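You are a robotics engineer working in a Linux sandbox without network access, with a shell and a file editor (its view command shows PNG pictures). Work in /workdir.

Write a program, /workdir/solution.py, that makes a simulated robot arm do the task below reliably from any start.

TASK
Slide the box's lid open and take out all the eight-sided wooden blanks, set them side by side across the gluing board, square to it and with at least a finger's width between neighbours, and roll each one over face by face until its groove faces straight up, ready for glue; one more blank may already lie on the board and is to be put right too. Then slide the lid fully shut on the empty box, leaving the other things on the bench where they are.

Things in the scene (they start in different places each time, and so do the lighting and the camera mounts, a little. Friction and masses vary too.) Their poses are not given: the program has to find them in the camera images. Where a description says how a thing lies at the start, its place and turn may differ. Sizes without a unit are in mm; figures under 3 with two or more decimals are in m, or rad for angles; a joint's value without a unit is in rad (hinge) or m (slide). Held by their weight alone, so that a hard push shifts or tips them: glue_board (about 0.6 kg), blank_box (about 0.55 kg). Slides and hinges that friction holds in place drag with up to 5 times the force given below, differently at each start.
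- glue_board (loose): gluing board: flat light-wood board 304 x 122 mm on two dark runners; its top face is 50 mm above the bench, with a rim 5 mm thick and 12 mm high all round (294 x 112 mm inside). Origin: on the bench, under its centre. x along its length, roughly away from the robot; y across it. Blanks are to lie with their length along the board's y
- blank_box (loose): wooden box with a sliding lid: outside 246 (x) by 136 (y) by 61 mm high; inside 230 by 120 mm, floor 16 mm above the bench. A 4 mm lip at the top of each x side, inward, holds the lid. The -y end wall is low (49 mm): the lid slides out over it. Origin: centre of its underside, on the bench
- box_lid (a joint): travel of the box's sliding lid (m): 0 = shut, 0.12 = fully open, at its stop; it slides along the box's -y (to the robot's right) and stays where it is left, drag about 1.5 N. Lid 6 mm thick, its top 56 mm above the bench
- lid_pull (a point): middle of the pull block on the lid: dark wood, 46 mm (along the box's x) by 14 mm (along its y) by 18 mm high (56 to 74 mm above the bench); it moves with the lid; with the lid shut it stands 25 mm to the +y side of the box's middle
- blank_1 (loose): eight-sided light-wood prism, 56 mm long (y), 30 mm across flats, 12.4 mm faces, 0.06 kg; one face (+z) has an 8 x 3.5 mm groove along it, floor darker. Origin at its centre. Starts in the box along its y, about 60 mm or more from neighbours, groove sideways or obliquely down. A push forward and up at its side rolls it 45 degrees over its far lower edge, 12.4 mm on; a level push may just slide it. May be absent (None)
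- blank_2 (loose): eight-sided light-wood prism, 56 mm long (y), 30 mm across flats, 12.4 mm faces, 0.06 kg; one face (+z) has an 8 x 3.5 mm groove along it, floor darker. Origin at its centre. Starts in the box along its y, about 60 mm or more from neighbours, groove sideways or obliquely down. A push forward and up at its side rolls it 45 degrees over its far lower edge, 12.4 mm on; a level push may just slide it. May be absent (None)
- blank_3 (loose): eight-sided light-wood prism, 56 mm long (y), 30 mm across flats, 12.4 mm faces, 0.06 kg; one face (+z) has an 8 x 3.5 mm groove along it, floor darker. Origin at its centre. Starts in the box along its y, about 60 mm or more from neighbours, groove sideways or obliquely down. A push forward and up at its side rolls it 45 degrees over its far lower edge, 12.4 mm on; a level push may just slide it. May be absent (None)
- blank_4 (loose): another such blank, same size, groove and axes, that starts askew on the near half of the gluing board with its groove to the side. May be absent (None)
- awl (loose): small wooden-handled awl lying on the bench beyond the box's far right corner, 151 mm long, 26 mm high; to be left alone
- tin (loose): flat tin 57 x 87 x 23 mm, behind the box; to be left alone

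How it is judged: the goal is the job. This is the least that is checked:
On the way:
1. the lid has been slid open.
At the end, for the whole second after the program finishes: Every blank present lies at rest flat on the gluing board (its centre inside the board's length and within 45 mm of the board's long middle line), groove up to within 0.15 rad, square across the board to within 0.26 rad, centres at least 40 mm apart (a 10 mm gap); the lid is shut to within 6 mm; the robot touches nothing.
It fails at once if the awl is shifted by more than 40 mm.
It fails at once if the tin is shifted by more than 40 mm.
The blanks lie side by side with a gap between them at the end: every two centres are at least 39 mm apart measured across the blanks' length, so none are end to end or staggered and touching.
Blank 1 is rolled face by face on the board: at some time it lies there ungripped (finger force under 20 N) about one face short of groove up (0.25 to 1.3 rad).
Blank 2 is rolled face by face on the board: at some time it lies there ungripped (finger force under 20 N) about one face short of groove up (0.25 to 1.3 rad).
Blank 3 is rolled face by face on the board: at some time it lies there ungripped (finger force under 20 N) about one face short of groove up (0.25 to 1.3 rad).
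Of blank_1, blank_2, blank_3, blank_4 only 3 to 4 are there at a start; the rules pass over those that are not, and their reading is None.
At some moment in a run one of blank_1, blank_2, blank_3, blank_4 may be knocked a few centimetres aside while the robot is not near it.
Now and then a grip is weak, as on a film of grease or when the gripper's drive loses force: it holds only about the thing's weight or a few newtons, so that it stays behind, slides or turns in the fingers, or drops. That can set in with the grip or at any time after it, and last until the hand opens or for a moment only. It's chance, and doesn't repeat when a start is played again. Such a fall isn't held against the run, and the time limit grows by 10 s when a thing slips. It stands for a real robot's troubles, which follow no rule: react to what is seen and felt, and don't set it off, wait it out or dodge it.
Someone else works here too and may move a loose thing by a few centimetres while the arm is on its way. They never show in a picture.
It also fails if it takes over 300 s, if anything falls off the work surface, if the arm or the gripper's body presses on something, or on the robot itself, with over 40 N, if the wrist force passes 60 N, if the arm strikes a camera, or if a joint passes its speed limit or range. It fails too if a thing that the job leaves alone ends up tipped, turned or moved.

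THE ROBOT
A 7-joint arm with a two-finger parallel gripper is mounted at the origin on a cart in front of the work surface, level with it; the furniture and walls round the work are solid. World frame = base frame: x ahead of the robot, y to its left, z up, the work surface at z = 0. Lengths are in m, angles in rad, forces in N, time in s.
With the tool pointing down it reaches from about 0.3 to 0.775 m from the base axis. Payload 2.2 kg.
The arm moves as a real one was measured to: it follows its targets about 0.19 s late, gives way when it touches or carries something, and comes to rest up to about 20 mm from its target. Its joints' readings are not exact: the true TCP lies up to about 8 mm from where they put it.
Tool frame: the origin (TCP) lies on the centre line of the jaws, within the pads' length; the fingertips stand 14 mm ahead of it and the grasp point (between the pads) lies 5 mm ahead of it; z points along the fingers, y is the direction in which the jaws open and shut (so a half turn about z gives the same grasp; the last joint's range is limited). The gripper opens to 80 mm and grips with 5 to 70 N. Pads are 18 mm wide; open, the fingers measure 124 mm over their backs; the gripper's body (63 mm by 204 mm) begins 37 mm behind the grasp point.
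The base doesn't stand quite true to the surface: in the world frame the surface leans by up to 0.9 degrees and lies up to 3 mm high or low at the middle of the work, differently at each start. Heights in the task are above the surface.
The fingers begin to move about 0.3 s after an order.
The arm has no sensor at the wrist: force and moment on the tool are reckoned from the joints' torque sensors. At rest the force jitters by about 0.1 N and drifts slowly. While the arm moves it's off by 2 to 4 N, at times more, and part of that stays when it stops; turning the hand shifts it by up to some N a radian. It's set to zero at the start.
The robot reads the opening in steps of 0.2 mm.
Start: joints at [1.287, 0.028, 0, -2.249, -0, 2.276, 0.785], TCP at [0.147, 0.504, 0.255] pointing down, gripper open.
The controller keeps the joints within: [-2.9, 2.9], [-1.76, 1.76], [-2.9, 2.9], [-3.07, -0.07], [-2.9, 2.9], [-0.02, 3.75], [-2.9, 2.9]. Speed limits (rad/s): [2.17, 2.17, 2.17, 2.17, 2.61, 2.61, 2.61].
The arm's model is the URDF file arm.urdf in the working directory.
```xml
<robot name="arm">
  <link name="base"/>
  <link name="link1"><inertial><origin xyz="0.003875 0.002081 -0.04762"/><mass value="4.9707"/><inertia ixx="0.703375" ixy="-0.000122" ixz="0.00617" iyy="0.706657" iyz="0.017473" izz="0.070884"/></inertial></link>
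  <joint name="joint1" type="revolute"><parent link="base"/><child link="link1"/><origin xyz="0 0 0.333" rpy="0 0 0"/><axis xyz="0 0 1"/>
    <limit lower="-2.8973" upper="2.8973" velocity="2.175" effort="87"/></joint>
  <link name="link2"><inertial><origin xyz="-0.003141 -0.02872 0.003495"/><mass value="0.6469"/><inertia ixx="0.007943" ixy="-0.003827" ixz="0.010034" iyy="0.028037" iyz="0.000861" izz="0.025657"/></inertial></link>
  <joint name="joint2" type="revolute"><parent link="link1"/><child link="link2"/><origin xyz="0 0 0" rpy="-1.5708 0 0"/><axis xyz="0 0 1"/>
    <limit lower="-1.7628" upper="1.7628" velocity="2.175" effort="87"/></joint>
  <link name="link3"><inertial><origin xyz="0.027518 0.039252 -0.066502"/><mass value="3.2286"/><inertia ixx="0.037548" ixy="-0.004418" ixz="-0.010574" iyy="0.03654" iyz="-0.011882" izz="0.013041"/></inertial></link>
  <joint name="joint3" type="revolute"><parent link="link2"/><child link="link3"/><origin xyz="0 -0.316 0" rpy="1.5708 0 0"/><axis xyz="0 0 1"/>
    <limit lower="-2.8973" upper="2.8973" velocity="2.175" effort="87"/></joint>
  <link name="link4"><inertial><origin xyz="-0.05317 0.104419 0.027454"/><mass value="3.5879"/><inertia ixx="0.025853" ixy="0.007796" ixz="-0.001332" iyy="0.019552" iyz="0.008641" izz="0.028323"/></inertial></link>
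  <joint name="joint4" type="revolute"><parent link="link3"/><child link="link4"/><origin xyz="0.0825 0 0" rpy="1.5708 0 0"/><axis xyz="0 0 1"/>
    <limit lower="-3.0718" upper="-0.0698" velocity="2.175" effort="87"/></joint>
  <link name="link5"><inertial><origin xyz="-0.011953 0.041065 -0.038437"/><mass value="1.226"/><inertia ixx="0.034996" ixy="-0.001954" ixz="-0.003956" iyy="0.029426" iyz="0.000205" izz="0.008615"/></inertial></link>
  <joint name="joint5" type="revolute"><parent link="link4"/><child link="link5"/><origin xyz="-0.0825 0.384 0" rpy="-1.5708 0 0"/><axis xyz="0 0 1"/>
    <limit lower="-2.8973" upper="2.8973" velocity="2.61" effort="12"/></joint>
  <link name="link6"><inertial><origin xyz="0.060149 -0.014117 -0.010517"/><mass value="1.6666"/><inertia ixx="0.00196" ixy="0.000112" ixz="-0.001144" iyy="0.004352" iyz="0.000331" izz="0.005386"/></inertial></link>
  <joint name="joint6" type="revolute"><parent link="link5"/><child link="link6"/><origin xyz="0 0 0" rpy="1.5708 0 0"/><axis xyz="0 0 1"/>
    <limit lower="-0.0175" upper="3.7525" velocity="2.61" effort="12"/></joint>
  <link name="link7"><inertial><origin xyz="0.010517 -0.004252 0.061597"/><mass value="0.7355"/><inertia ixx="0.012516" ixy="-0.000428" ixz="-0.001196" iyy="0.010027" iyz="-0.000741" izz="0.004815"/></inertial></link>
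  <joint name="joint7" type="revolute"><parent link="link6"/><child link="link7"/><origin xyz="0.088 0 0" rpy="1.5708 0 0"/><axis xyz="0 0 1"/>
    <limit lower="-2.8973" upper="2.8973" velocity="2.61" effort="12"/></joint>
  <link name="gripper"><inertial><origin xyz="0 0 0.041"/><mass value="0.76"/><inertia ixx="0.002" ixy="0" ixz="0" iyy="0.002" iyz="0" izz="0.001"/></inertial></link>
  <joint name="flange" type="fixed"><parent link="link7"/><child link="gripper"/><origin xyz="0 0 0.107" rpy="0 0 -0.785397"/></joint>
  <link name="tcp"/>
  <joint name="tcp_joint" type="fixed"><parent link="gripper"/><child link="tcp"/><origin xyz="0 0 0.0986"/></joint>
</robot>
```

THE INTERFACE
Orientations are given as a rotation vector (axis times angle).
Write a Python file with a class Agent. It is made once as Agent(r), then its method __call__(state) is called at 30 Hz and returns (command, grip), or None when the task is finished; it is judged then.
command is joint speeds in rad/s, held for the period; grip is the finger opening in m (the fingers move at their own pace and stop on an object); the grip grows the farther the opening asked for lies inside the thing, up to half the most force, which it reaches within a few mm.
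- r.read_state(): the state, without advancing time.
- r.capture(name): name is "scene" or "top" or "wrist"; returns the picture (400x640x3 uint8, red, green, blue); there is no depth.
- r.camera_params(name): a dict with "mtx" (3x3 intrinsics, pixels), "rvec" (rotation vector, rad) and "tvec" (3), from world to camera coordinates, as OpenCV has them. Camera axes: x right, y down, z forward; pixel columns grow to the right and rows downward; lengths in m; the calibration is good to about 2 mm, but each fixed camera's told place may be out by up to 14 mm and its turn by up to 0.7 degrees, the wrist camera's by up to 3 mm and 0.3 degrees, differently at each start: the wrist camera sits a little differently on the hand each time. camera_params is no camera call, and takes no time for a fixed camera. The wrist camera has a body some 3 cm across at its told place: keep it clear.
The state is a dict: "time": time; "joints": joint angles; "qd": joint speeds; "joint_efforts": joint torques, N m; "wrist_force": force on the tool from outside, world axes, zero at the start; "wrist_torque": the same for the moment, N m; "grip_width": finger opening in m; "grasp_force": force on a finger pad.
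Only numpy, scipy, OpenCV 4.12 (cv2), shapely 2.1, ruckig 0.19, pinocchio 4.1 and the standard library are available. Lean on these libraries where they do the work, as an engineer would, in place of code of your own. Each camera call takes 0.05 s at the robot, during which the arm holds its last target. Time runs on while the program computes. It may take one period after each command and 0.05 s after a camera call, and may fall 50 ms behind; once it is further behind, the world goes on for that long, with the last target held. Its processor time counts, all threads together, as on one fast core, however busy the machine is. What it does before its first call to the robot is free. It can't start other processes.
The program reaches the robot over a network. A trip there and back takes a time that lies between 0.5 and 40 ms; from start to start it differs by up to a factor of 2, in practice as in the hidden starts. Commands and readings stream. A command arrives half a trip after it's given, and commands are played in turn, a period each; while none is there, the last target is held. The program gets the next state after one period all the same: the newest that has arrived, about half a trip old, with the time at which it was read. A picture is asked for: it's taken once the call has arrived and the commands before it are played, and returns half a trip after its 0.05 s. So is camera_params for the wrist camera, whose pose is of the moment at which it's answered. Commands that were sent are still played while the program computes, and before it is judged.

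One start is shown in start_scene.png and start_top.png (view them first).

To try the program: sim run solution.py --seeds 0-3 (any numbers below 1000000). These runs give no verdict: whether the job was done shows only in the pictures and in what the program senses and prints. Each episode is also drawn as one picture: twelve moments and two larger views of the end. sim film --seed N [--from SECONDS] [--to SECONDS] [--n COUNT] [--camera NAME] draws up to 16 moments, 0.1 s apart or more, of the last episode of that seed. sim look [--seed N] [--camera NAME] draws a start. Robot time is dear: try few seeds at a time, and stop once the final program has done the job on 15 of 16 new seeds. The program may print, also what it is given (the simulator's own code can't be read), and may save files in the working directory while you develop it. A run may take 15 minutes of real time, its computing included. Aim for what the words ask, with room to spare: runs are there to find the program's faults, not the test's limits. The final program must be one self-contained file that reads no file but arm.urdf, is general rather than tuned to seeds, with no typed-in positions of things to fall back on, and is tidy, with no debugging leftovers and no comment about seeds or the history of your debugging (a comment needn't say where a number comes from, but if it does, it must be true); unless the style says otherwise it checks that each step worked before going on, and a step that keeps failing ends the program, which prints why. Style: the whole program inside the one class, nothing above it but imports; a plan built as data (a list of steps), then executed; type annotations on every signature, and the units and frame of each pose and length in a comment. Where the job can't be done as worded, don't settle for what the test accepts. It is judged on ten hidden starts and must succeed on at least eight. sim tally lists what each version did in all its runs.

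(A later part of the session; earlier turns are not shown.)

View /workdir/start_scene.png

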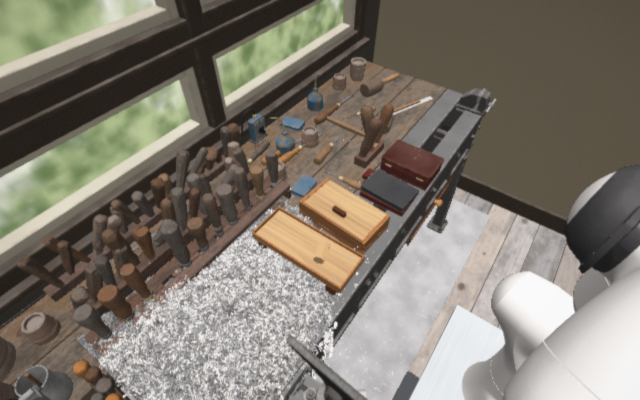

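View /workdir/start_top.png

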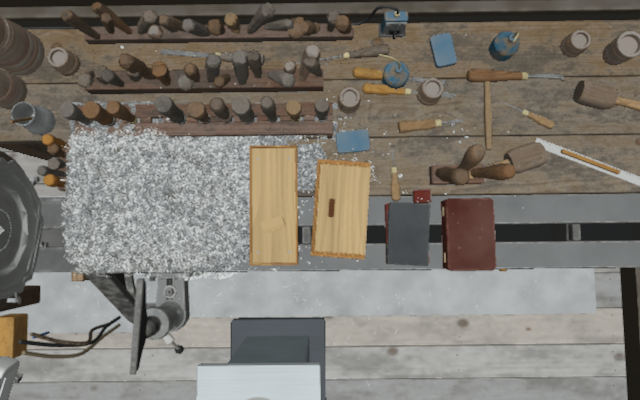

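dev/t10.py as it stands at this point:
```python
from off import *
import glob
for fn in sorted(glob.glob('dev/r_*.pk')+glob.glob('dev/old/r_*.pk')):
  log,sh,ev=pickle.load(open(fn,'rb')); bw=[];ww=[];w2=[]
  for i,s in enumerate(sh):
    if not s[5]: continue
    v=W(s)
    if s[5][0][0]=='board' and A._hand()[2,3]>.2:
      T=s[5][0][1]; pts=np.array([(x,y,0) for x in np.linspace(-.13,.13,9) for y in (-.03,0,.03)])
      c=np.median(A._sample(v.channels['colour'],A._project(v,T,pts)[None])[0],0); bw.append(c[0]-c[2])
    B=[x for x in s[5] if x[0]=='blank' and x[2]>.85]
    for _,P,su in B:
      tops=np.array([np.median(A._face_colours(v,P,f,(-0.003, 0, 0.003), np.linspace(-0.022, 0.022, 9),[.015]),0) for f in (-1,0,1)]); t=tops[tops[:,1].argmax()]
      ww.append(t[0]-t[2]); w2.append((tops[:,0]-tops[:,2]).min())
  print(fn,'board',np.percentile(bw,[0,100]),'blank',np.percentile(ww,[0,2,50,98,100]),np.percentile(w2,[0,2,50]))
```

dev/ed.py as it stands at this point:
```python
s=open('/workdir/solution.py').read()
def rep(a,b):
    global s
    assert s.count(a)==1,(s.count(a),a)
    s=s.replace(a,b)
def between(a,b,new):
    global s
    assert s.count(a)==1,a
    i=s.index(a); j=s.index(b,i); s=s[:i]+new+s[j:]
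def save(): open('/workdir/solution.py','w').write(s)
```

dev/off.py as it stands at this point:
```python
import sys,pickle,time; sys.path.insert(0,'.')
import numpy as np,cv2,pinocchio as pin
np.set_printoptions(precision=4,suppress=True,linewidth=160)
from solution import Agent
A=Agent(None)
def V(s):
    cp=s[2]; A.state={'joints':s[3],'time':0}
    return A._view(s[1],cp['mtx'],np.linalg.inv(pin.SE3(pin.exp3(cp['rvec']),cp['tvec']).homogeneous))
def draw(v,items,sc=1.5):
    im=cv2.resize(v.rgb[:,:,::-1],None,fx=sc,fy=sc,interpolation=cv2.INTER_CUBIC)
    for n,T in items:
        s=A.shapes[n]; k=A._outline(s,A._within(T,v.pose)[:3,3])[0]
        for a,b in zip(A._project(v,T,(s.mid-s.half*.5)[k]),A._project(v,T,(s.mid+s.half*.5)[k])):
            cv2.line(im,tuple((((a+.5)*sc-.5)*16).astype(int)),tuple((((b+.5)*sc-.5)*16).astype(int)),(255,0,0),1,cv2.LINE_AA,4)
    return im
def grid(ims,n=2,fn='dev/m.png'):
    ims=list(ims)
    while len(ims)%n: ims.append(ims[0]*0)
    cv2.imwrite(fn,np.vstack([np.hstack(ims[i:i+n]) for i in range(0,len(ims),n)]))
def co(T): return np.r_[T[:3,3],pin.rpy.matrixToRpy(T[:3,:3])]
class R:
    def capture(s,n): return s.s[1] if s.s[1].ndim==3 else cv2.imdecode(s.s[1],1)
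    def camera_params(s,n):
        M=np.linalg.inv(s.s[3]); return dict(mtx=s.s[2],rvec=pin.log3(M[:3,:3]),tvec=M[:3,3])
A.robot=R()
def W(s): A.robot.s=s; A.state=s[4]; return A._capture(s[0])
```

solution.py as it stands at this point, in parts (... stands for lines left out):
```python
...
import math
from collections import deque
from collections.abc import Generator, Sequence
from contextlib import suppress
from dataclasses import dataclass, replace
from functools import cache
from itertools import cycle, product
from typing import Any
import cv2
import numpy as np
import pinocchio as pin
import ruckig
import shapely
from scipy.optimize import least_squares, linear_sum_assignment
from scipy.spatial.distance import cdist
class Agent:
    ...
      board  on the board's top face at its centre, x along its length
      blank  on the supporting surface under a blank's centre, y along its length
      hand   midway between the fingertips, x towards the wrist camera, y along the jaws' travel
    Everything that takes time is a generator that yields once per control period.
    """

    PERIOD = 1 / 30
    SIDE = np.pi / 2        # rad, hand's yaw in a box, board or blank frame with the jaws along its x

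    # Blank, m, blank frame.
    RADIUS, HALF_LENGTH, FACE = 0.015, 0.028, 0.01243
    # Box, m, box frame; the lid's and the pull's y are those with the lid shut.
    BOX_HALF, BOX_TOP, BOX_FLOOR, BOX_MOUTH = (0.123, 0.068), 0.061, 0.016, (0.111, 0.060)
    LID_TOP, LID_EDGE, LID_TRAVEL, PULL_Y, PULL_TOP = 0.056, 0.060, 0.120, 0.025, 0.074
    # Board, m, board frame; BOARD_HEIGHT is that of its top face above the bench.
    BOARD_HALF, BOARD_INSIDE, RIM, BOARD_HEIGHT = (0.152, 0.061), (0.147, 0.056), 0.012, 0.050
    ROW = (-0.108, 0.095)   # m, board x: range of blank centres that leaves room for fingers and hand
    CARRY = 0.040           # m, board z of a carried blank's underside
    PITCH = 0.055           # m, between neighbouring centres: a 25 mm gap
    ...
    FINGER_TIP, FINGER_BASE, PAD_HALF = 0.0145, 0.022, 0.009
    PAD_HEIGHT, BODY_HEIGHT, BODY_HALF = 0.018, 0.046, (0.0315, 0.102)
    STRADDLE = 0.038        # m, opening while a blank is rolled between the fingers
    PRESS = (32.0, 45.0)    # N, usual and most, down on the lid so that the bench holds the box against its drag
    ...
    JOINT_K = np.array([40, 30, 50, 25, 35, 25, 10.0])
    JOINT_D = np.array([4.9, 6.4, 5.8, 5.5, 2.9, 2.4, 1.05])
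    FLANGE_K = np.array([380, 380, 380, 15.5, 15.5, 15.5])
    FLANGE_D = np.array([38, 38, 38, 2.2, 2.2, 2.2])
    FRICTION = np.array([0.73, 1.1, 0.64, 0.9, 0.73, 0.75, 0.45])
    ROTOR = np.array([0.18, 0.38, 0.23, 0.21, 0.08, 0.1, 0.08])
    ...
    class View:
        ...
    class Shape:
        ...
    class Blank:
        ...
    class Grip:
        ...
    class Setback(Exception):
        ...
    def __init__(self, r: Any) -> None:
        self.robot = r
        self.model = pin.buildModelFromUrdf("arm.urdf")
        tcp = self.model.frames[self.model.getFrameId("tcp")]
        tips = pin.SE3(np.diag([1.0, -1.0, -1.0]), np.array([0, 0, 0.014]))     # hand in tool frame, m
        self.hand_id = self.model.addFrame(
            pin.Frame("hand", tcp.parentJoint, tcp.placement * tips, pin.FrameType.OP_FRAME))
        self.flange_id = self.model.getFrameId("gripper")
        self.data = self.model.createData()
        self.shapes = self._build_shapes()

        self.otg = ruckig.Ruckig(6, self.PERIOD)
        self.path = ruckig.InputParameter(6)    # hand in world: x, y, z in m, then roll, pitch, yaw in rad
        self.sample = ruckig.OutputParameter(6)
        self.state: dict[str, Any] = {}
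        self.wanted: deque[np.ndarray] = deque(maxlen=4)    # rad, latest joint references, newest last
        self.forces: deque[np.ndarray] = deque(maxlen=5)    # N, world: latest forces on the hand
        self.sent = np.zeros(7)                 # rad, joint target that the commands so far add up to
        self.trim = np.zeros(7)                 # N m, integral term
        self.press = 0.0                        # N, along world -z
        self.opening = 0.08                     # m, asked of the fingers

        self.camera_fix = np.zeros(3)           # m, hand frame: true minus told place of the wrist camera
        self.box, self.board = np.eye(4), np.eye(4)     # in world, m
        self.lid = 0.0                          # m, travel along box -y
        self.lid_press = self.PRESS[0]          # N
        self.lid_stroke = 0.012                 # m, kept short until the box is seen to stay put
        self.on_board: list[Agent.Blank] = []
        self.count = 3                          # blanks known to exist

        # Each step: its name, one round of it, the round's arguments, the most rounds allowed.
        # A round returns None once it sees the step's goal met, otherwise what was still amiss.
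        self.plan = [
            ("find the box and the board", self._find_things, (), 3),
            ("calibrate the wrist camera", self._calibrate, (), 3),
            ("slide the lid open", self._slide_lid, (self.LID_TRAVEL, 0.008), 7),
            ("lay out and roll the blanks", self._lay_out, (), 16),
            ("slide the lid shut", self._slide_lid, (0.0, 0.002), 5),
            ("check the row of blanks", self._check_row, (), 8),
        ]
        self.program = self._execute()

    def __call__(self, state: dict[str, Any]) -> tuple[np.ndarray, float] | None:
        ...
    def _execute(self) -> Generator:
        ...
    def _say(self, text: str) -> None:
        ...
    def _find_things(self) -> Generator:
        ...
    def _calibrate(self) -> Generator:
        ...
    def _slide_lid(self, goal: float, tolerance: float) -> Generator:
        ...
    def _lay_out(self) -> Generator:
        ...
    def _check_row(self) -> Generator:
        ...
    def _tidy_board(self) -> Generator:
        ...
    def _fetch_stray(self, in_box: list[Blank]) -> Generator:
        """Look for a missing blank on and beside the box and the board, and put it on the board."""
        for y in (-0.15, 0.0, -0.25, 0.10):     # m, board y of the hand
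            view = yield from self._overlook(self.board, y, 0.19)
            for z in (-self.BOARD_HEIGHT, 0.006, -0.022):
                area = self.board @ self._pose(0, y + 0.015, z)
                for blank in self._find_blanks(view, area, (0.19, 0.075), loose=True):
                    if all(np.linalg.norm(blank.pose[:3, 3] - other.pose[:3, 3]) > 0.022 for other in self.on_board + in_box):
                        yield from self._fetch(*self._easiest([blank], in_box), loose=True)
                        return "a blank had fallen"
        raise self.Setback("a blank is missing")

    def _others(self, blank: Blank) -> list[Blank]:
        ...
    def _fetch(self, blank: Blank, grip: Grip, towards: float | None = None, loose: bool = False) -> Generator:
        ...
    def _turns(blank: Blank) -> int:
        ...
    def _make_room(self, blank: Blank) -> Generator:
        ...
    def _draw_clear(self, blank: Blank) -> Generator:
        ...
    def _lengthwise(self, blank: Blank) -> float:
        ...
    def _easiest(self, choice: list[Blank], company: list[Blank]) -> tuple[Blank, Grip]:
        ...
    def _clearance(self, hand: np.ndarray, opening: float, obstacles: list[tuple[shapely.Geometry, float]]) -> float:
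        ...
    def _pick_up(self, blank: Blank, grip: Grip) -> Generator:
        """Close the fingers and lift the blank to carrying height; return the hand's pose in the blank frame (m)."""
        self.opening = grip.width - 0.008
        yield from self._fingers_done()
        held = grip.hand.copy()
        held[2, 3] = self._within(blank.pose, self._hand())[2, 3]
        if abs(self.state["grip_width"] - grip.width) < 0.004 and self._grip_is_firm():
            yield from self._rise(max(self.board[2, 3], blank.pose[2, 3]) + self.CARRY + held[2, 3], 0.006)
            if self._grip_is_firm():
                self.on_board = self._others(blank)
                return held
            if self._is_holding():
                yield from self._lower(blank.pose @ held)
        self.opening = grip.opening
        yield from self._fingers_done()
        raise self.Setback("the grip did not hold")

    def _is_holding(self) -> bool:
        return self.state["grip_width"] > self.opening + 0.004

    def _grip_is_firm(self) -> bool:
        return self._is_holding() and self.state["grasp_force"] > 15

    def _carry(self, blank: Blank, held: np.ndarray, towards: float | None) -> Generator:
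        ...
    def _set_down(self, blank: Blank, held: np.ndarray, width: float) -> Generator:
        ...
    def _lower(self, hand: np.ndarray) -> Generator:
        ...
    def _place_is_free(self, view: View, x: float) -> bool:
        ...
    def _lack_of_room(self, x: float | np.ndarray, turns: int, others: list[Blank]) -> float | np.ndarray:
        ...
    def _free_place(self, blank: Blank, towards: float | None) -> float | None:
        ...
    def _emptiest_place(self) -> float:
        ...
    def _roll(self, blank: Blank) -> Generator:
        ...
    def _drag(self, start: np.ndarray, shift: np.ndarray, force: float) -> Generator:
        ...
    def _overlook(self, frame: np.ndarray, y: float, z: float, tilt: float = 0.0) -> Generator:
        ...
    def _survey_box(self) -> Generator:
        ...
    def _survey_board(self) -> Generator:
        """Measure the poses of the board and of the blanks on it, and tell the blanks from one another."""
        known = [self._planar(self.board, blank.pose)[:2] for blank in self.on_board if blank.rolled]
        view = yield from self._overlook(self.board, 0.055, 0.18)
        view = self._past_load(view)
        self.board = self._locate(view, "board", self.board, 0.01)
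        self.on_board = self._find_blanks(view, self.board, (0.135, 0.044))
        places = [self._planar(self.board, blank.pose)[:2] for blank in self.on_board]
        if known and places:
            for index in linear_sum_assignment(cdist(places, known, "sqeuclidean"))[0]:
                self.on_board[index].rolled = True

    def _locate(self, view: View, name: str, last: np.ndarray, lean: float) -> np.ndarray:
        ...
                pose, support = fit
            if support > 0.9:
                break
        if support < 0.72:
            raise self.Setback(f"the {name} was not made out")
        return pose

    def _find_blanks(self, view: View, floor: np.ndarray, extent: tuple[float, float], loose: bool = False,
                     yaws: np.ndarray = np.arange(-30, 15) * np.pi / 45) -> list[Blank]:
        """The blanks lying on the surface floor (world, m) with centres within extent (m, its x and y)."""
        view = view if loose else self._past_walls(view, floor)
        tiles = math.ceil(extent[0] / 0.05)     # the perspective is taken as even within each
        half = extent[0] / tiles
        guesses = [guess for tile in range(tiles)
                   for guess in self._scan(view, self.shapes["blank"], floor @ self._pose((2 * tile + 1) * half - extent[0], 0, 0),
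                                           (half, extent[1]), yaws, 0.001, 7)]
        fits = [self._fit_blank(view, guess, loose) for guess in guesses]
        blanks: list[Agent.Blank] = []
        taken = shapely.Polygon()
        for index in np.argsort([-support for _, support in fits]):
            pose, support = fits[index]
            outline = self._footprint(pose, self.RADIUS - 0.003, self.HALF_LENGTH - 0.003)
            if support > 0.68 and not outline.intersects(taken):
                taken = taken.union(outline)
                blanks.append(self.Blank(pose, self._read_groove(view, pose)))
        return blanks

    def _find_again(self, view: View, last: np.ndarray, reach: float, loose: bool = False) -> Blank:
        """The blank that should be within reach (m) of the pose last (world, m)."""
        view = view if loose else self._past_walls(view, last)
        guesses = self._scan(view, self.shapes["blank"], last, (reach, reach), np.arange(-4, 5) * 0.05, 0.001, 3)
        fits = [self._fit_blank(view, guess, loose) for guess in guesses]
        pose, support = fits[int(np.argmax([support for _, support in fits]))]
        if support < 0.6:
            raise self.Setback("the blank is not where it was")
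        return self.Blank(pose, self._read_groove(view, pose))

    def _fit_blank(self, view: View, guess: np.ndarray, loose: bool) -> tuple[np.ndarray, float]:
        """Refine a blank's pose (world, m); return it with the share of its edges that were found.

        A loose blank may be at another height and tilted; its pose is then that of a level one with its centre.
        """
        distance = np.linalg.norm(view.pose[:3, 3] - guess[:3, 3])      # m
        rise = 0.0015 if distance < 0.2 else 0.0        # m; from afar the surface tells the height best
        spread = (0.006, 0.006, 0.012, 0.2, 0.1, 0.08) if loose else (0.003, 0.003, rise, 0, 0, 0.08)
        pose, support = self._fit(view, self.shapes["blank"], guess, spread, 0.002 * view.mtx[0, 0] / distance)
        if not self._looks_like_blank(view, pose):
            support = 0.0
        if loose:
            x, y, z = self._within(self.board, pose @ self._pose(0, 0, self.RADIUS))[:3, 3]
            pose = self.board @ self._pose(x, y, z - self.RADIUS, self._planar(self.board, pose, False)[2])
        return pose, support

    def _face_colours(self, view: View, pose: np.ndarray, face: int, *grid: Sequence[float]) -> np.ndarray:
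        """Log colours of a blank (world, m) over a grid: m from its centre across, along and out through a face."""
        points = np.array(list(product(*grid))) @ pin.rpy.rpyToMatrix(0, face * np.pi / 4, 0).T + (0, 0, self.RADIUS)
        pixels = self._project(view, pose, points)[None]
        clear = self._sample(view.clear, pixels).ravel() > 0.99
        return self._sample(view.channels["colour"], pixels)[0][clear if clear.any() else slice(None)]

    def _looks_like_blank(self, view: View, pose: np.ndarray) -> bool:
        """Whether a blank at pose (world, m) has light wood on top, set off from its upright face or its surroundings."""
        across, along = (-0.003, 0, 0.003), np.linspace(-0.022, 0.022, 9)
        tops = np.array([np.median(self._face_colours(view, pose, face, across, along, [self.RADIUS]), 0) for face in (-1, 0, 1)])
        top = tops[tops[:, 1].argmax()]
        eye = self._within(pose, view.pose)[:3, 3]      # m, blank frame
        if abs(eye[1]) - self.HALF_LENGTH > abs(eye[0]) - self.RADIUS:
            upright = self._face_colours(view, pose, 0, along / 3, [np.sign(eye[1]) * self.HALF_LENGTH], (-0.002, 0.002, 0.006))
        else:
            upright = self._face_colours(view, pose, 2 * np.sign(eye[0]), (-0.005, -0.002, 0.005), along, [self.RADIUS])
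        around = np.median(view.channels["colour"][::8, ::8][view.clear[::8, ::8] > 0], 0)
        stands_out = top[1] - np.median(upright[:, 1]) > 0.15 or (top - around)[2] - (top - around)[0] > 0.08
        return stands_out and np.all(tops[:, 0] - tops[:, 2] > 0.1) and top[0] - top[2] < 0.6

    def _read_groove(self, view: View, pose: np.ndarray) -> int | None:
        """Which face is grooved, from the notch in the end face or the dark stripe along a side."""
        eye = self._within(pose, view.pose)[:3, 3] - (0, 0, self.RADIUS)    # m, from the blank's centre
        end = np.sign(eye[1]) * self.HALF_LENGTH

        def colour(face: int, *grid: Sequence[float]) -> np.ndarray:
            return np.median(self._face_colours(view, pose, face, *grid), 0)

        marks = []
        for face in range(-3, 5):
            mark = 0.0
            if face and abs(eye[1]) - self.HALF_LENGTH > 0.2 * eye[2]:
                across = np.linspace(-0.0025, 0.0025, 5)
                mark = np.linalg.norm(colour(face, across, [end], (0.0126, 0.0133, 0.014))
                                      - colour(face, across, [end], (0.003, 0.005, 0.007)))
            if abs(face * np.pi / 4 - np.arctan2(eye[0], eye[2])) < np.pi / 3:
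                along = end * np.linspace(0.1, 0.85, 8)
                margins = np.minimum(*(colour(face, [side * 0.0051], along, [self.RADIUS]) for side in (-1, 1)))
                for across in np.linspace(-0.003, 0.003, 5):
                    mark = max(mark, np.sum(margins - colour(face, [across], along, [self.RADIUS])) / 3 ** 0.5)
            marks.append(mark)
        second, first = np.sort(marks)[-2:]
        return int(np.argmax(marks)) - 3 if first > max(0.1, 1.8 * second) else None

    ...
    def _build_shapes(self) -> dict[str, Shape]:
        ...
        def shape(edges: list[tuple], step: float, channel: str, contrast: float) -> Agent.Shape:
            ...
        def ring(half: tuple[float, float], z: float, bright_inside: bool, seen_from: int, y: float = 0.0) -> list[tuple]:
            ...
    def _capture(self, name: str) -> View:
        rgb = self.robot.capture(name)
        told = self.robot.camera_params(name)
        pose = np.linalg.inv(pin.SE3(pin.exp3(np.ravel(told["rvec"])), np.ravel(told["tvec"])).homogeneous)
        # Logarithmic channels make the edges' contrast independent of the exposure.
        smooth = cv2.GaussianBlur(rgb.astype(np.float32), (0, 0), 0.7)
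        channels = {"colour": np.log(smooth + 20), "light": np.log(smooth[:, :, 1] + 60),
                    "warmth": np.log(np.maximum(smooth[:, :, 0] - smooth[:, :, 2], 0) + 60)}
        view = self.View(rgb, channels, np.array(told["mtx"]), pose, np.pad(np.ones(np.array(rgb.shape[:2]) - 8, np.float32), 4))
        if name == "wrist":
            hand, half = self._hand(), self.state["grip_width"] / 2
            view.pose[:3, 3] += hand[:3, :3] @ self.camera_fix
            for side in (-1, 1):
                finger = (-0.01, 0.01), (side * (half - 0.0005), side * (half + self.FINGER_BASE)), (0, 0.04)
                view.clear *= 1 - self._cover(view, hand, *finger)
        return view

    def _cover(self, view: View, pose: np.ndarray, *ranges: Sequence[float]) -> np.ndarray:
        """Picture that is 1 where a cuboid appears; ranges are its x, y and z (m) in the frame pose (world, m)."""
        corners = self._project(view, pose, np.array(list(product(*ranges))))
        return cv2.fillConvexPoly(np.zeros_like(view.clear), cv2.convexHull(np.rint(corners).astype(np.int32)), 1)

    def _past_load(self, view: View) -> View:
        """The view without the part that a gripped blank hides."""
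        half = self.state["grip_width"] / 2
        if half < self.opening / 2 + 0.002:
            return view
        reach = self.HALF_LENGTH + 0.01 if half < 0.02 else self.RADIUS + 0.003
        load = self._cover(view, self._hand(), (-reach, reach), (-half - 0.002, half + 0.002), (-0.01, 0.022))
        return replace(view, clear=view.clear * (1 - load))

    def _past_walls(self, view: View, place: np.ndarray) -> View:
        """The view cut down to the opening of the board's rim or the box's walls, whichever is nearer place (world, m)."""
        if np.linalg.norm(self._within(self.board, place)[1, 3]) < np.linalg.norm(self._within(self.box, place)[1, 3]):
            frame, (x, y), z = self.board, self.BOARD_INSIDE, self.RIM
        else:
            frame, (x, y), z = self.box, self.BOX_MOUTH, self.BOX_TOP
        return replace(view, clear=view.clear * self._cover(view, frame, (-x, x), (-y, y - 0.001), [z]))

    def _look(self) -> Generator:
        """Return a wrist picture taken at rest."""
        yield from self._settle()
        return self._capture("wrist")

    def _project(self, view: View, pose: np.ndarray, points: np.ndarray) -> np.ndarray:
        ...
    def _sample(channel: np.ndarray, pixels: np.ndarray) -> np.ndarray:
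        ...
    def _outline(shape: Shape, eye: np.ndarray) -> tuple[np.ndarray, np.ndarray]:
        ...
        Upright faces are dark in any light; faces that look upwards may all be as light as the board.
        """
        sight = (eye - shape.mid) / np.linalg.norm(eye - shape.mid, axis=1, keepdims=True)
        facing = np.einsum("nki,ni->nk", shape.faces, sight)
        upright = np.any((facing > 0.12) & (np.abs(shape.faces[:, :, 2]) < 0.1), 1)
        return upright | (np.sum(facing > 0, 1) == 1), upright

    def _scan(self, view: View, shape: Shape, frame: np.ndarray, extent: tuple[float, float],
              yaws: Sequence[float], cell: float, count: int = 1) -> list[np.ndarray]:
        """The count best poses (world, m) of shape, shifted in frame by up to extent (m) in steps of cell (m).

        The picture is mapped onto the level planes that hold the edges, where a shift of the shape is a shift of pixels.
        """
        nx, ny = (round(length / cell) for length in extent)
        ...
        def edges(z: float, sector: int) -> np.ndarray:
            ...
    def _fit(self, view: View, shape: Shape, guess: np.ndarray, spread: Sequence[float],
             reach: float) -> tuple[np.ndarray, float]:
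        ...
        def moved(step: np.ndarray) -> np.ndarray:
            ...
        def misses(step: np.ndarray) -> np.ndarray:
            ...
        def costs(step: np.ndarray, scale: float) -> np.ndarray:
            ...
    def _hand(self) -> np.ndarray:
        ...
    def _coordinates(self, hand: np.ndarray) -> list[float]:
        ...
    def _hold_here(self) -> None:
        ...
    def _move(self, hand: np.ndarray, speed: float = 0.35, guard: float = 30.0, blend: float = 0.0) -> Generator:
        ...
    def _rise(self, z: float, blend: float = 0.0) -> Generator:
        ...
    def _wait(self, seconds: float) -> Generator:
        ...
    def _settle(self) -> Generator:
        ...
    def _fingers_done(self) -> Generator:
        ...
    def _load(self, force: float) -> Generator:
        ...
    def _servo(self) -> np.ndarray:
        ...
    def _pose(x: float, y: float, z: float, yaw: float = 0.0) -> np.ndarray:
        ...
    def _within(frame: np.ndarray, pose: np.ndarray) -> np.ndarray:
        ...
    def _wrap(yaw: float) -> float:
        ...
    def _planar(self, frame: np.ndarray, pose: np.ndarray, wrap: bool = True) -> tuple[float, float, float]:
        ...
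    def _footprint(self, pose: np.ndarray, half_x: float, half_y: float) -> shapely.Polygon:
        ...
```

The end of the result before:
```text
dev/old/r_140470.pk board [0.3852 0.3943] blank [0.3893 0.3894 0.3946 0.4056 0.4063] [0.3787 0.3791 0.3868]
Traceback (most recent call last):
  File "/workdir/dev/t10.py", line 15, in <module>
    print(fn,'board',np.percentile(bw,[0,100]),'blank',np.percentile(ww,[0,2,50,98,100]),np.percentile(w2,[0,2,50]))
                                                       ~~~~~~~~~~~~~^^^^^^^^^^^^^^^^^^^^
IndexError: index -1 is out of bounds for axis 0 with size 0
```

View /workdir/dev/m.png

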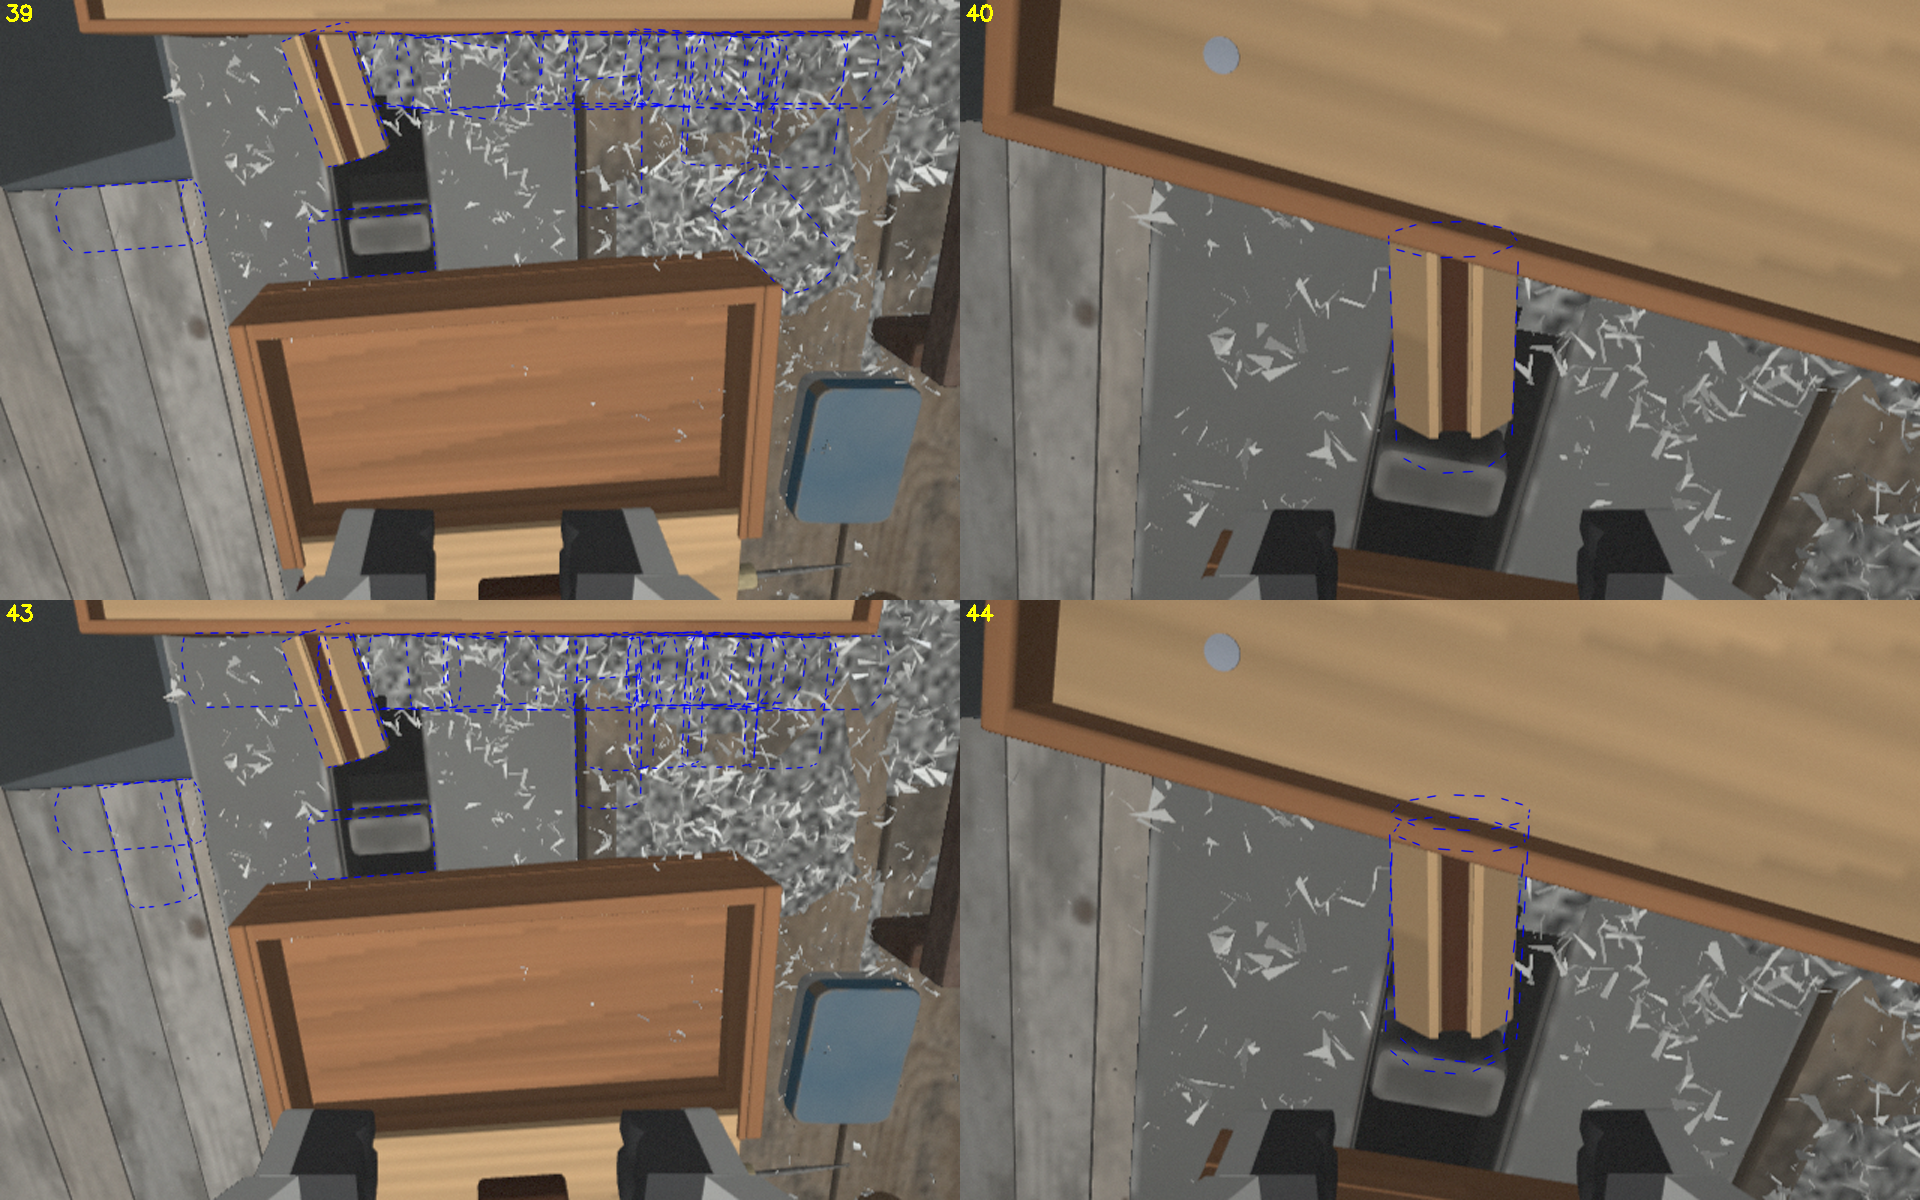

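```bash
cd /workdir && sed -i 's/^  print(fn/  if ww and bw: print(fn/' dev/t10.py && python dev/t10.py
```

```text
dev/old/r_140470.pk board [0.3852 0.3943] blank [0.3893 0.3894 0.3946 0.4056 0.4063] [0.3787 0.3791 0.3868]
dev/old/r_145464.pk board [0.4252 0.4297] blank [0.4099 0.4099 0.4255 0.4318 0.4321] [0.3919 0.3987 0.4101]
dev/old/r_147056.pk board [0.3506 0.3641] blank [0.3356 0.3376 0.3461 0.3635 0.3635] [0.3259 0.3261 0.3393]
dev/old/r_149217.pk board [0.3316 0.3375] blank [0.3272 0.3291 0.3387 0.3498 0.3498] [0.3272 0.3276 0.3358]
dev/old/r_161369.pk board [0.375  0.3846] blank [0.3522 0.3522 0.3719 0.3864 0.3865] [0.3483 0.3483 0.3604]
dev/old/r_190176.pk board [0.3882 0.3997] blank [0.3854 0.3855 0.3921 0.3992 0.4002] [0.349  0.349  0.3661]
dev/r_147201.pk board [0.3986 0.4056] blank [-0.0255 -0.0212  0.4021  0.4177  0.4181] [-0.0257 -0.0241  0.3954]
dev/r_160788.pk board [0.4207 0.4281] blank [0.0126 0.0136 0.4101 0.4341 0.4345] [0.0114 0.0136 0.3992]
dev/r_173990.pk board [0.376  0.3838] blank [-0.0301 -0.0289  0.3722  0.3902  0.3923] [-0.0318 -0.0313  0.3491]
```

```bash
cd /workdir && cat > dev/e13.py <<'E'
from ed import *
rep('''        self.box, self.board = np.eye(4), np.eye(4)     # in world, m
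''','''        self.box, self.board = np.eye(4), np.eye(4)     # in world, m
        self.wood = 0.0                         # tint of the board's and the blanks' wood in this light
''')
between('''        for y in (-0.15, 0.0, -0.25, 0.10):''','''        raise self.Setback("a blank is missing")''','''        for y in (-0.15, 0.0, -0.25, 0.10):     # m, board y of the hand
            view = yield from self._overlook(self.board, y, 0.19)
            blank = self._find_stray(view, y + 0.015, self.on_board + in_box)
            if blank:
                yield from self._fetch(*self._easiest([blank], in_box), loose=True)
                return "a blank had strayed"
''')
rep('''        if abs(self.state["grip_width"] - grip.width) < 0.004 and self._grip_is_firm():
            yield from self._rise(''','''        if abs(self.state["grip_width"] - grip.width) < 0.004 and self._grip_is_firm():
            yield from self._come_out(blank, held)
            yield from self._rise(''')
rep('''    def _is_holding(self)''','''    def _come_out(self, blank: Blank, held: np.ndarray) -> Generator:
        """Draw a gripped blank (held: hand in its frame, m) out from under the board's edge, should it lie there."""
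        _, y, z = self._within(self.board, blank.pose)[:3, 3]
        _, low, _, high = self._footprint(blank.pose, self.RADIUS, self.HALF_LENGTH).bounds
        under = self.BOARD_HALF[1] + 0.005 - min(abs(low), abs(high))       # m
        if z < -self.RADIUS and abs(y) > self.BOARD_HALF[1] and under > 0:
            blank.pose = self._pose(*self.board[:3, 1] * np.sign(y) * under) @ blank.pose
            yield from self._move(self._pose(0, 0, 0.002) @ blank.pose @ held, 0.05, 15)

    def _is_holding(self)''')
rep('''        self.on_board = self._find_blanks(view, self.board, (0.135, 0.044))
''','''        top = self._cover(view, self.board, *((-half, half) for half in self.BOARD_INSIDE), [0]) * view.clear
        self.wood = np.median(self._tint(view.channels["colour"][top > 0]))
        self.on_board = self._find_blanks(view, self.board, (0.135, 0.044))
''')
rep('''extent: tuple[float, float], loose: bool = False,
                     yaws: np.ndarray = np.arange(-30, 15) * np.pi / 45)''','''extent: tuple[float, float],
                     yaws: np.ndarray = ALL_YAWS)''')
rep('''    SIDE = np.pi / 2 ''','''    ALL_YAWS = np.arange(-30, 15) * np.pi / 45      # rad, board or box frame: every way a blank can lie
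    SIDE = np.pi / 2 ''')
between('''        view = view if loose else self._past_walls(view, floor)''','''        blanks: list[Agent.Blank] = []''','''        view = self._past_walls(view, floor)
        tiles = math.ceil(extent[0] / 0.05)     # the perspective is taken as even within each
        half, fits = extent[0] / tiles, []
        for x in np.linspace(half - extent[0], extent[0] - half, tiles):
            guesses = self._scan(view, self.shapes["blank"], floor @ self._pose(x, 0, 0), (half, extent[1]), yaws, 0.001, 7)
            fits += [self._fit_blank(view, guess, False) for guess in guesses]
''')
rep('''    def _find_again(''','''    def _find_stray(self, view: View, y: float, known: list[Blank]) -> Blank | None:
        """A blank other than the known ones, near y (m, board frame): on the bench, leaning, or up on an edge."""
        for other in known:
            view = self._without(view, other.pose, (-self.RADIUS, self.RADIUS), (-self.HALF_LENGTH, self.HALF_LENGTH),
                                 (0.004, 2 * self.RADIUS - 0.004))
        wood = np.float32(np.abs(self._tint(view.channels["colour"]) - self.wood) < self.TINT_SPREAD)
        near_wood = cv2.dilate(cv2.erode(wood, np.ones((5, 5))), np.ones((17, 17)))
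        fits = []
        for x, z in product((-0.15, -0.05, 0.05, 0.15), (-self.BOARD_HEIGHT, -0.022, 0.006)):       # m, board frame
            area = self.board @ self._pose(x, y, z)
            shown = self._past_board(view, area)
            guesses = self._scan(replace(shown, clear=shown.clear * near_wood), self.shapes["blank"], area,
                                 (0.05, 0.075), self.ALL_YAWS, 0.001, 3)
            fits += [self._fit_blank(shown, guess, True) for guess in guesses]
        pose, support = fits[int(np.argmax([support for _, support in fits]))]
        return self.Blank(pose, None) if support > 0.68 else None

    def _find_again(''')
rep('''view = view if loose else self._past_walls(view, last)''','''view = self._past_board(view, last) if loose else self._past_walls(view, last)''')
between('''        if loose:
            x, y, z = self._within(self.board, pose @''','''    def _face_colours''','''        if loose:
            x, y, z = self._within(self.board, pose @ self._pose(0, 0, self.RADIUS))[:3, 3] - (0, 0, self.RADIUS)
            pose = self.board @ self._pose(x, y, z, self._planar(self.board, pose, False)[2])
            over_board = abs(x) < self.BOARD_HALF[0] and abs(y) < self.BOARD_HALF[1]
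            sunk = (0 if over_board else -self.BOARD_HEIGHT) - z        # m
        else:
            frame, inside, _ = self._tray(pose)
            x, y, yaw = self._planar(frame, pose)
            sunk = np.max(np.abs((x, y)) + np.abs(self._pose(0, 0, 0, yaw)[:2, :2]) @ (self.RADIUS, self.HALF_LENGTH) - inside)
        return pose, support - 20 * max(sunk - 0.003, 0)        # it cannot lie within a wall or a floor

    @staticmethod
    def _tint(colours: np.ndarray) -> np.ndarray:
        """How much more red than blue there is in log colours."""
        return colours[..., 0] - colours[..., 2]

''')
between('''        stands_out = top[1]''','''    def _read_groove''','''        stands_out = top[1] - np.median(upright[:, 1]) > 0.15 or self._tint(around - top) > 0.08
        wooden = np.abs(self._tint(tops) - self.wood) < self.TINT_SPREAD
        return stands_out and wooden.sum() >= 2 and np.all(self._tint(tops) > 0.1)

''')
rep('''    # Box, m, box frame;''','''    TINT_SPREAD = 0.07      # most by which a blank's tint differs from the board's
    # Box, m, box frame;''')
between('''    def _past_load(''','''    def _look(self)''','''    def _without(self, view: View, pose: np.ndarray, *ranges: Sequence[float]) -> View:
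        """The view less what a cuboid hides; ranges are its x, y and z (m) in the frame pose (world, m)."""
        return replace(view, clear=view.clear * (1 - self._cover(view, pose, *ranges)))

    def _past_load(self, view: View) -> View:
        """The view less what a gripped blank hides."""
        half = self.state["grip_width"] / 2
        if half < self.opening / 2 + 0.002:
            return view
        reach = self.HALF_LENGTH + 0.01 if half < 0.02 else self.RADIUS + 0.003
        return self._without(view, self._hand(), (-reach, reach), (-half - 0.002, half + 0.002), (-0.01, 0.022))

    def _past_board(self, view: View, place: np.ndarray) -> View:
        """The view less what the board hides, if place (world, m) is lower than the board."""
        if self._within(self.board, place)[2, 3] > -self.RADIUS:
            return view
        x, y = np.add(self.BOARD_HALF, 0.001)
        return self._without(view, self.board, (-x, x), (-y, y), (-self.RIM, self.RIM))

    def _past_walls(self, view: View, place: np.ndarray) -> View:
        """The view cut down to the opening of the board's rim or of the box's walls around place (world, m)."""
        frame, (x, y), z = self._tray(place)
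        return replace(view, clear=view.clear * self._cover(view, frame, (-x, x), (-y, y - 0.001), [z]))

    def _tray(self, place: np.ndarray) -> tuple[np.ndarray, tuple[float, float], float]:
        """The board or the box, whichever is nearer place (world, m): its pose, and its opening's half sides and z (m)."""
        if abs(self._within(self.board, place)[1, 3]) < abs(self._within(self.box, place)[1, 3]):
            return self.board, self.BOARD_INSIDE, self.RIM
        return self.box, self.BOX_MOUTH, self.BOX_TOP

''')
rep('''                view.clear *= 1 - self._cover(view, hand, *finger)''','''                view = self._without(view, hand, *finger)''')
save()
E
cd dev && python e13.py && cd .. && cat > dev/t11.py <<'E'
from off import *
def job(a):
  tag,idx=a; log,sh,ev=pickle.load(open(f'dev/r_{tag}.pk','rb')); out=[]; A.opening=.08; ob=[];ib=[]
  for i,s in enumerate(sh[:max(idx)+2]):
    if not s[5]: continue
    v=W(s); n=s[5][0][0]
    if n in('board','box') and A._hand()[2,3]>.2:
        T=max([x for x in s[5] if x[0]==n],key=lambda x:x[2])[1]; setattr(A,n,T)
        if n=='board':
            A.wood=np.median(A._tint(v.channels['colour'][A._cover(v,T,(-.147,.147),(-.056,.056),[0])*v.clear>0]))
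        if any(0<k-i<5 for k in idx):
          if n=='board': ob=A._find_blanks(v,T,(.135,.044))
          else: ib=A._find_blanks(v,T@A._pose(0,0,.016),(.103,.048))
    if i in idx:
        L=[]; of=A._fit_blank
        def f(*a):
            r=of(*a); L.append(r); return r
        A._fit_blank=f; t=time.time(); y=A._planar(A.board,A._hand())[1]
        b=A._find_stray(v,y+.015,ob+ib); t=time.time()-t; L.sort(key=lambda x:-x[1])
        out.append(f'{tag} #{i} y{y:.2f} t{t:.1f} known {len(ob)},{len(ib)} '+' '.join(f'{su:.2f}{(co(A._within(A.board,P))[[0,1,2,5]]*[1e3,1e3,1e3,1]).round(1)}' for P,su in L[:4]))
        if b and (tag,i) in ((147201,25),(160788,39),(160788,43)):
            L.clear()
            try: c=A._find_again(W(sh[i+1]),b.pose,.008,True); out.append(f'   again {co(A._within(A.board,c.pose))} {c.groove}')
            except Exception as e: out.append(f'   {e}')
            out.append(f'   {[round(x[1],2) for x in L]}')
        del A._fit_blank
  return '\n'.join(out)
from multiprocessing import Pool
for r in Pool(4).map(job,[(147201,[25,38,39,43,44,48]),(160788,[39,43,47]),(173990,[25,26,30,31,35]),(173990,[43,47,48,49])],1): print(r)
E
python dev/t11.py
```

```text
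147201 #25 y-0.15 t4.5 known 1,2 0.92[ -54.1 -115.3  -50.3   -0.1] 0.86[ -54.1 -115.3  -50.    -0.1] 0.64[ -53.  -127.2  -38.8   -0. ] 0.58[ -42.6 -112.3    7.3   -0. ]
   again [-0.0539 -0.1121 -0.0512  0.      0.     -0.0546] 1
   [np.float64(0.96), np.float64(0.96), np.float64(1.0)]
147201 #38 y-0.15 t4.5 known 2,1 0.00[-103.3 -172.2  -45.7   -1.6] 0.00[-155.9 -197.2  -49.5    0. ] 0.00[-121.5 -187.7  -51.5    0. ] 0.00[-107.9 -180.3  -18.8   -0. ]
147201 #39 y-0.00 t3.9 known 2,1 0.51[-100.6   41.7   14.    -1.6] 0.51[-99.9  41.9  15.9  -1.6] 0.44[98.5 41.7 10.4 -1.6] 0.44[98.5 41.7 10.4 -1.6]
147201 #43 y-0.15 t4.3 known 2,1 0.42[ -1.6 -73.9   4.6  -1.6] 0.42[ -1.6 -73.9   4.6  -1.6] 0.00[-105.  -172.6  -46.2   -1.6] 0.00[-120.9 -187.8  -46.2   -0. ]
147201 #44 y-0.00 t4.1 known 2,1 0.59[97.2 41.3 14.  -1.6] 0.51[-99.6  41.6  16.   -1.6] 0.50[-106.3   41.5   12.9   -1.6] 0.48[97.6 41.  11.9 -1.6]
147201 #48 y-0.15 t3.1 known 2,1 0.60[-17.5 -93.1 -41.5  -0.3] 0.00[-104.6 -172.3  -45.8   -1.6] 0.00[-121.8 -186.7  -49.     0. ] 0.00[-117.6 -171.   -43.2   -1.6]
160788 #39 y-0.15 t4.3 known 2,0 1.00[-68.  -88.3 -50.7   0.3] 1.00[-65.2 -85.4 -28.7   0.3] 0.65[-64.8 -99.4 -50.5   0.3] 0.37[ 122.5 -205.8  -53.9    0.1]
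   again [-0.0667 -0.0911 -0.0518  0.     -0.      0.2822] None
   [np.float64(0.65), 0.0, np.float64(0.67)]
160788 #43 y-0.15 t3.9 known 2,0 1.00[-65.1 -85.5 -28.4   0.3] 0.94[-67.8 -88.4 -49.7   0.3] 0.65[-64.8 -99.4 -50.3   0.3] 0.62[-61.9 -95.4 -26.4   0.3]
   the blank is not where it was
   [0.0, 0.0, 0.0]
160788 #47 y-0.15 t3.2 known 2,0 0.94[-67.7 -88.3 -50.2   0.3] 0.90[-66.  -86.7 -40.3   0.3] 0.65[-64.8 -98.4 -49.8   0.3] 0.00[-96.  -78.6 -30.7  -1.5]
173990 #25 y-0.15 t4.0 known 1,2 0.67[ 114.9 -207.5  -19.7   -0. ] 0.00[ -97.3 -198.6  -40.7   -1.6] 0.00[-100.3 -183.   -41.2   -1.5] 0.00[-125.2 -206.9  -18.    -0.1]
173990 #26 y-0.00 t2.7 known 1,2 0.50[98.7 40.8 10.9 -1.6] 0.47[-97.7  42.2  18.4  -1.6] 0.00[-198.9  -56.7  -47.4   -2. ] 0.00[-198.9  -56.7  -47.4   -2. ]
173990 #30 y-0.15 t3.4 known 1,2 0.00[ -96.1 -197.4  -38.2   -1.6] 0.00[-116.9 -201.8  -50.2    0. ] 0.00[ -99.2 -184.1  -44.8   -1.6] 0.00[-125.5 -210.6  -28.5    0. ]
173990 #31 y-0.00 t2.5 known 1,2 0.48[-97.   42.   19.4  -1.6] 0.00[-197.9  -58.5  -16.9   -2.1] 0.00[-197.9  -58.5  -16.9   -2.1] 0.00[-197.9  -58.5  -16.9   -2.1]
173990 #35 y-0.15 t3.8 known 1,2 0.46[ 101.4 -186.5   10.1    0.2] 0.36[-115.9 -200.1  -48.8   -0. ] 0.00[ -97.6 -198.5  -42.8   -1.6] 0.00[ -98.1 -182.2  -41.9   -1.6]
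173990 #43 y-0.15 t4.4 known 1,2 0.41[ 104.2 -208.   -47.3   -0. ] 0.00[-100.  -200.   -46.7   -1.6] 0.00[-100.4 -183.3  -42.8   -1.5] 0.00[-116.9 -201.4  -49.9    0. ]
173990 #47 y-0.15 t4.2 known 1,2 0.43[ 104.9 -207.7  -47.9    0. ] 0.00[-118.  -202.5  -52.9   -0. ] 0.00[-127.1 -203.8  -49.6   -0.4] 0.00[-128.6 -211.1  -29.4   -0. ]
173990 #48 y-0.00 t2.6 known 1,2 0.64[-102.7   41.5   10.6   -1.6] 0.38[-98.8  42.3  15.5  -1.6] 0.00[-198.5  -59.8  -47.3   -2.1] 0.00[-198.5  -59.8  -47.3   -2.1]
173990 #49 y-0.25 t3.0 known 1,2 0.77[ 118.2 -207.6  -31.    -0. ] 0.59[  67.5 -300.6    6.4   -1.5] 0.54[ -81.6 -301.4    5.4   -1.6] 0.44[   3.3 -298.9    5.7   -1.5]
```

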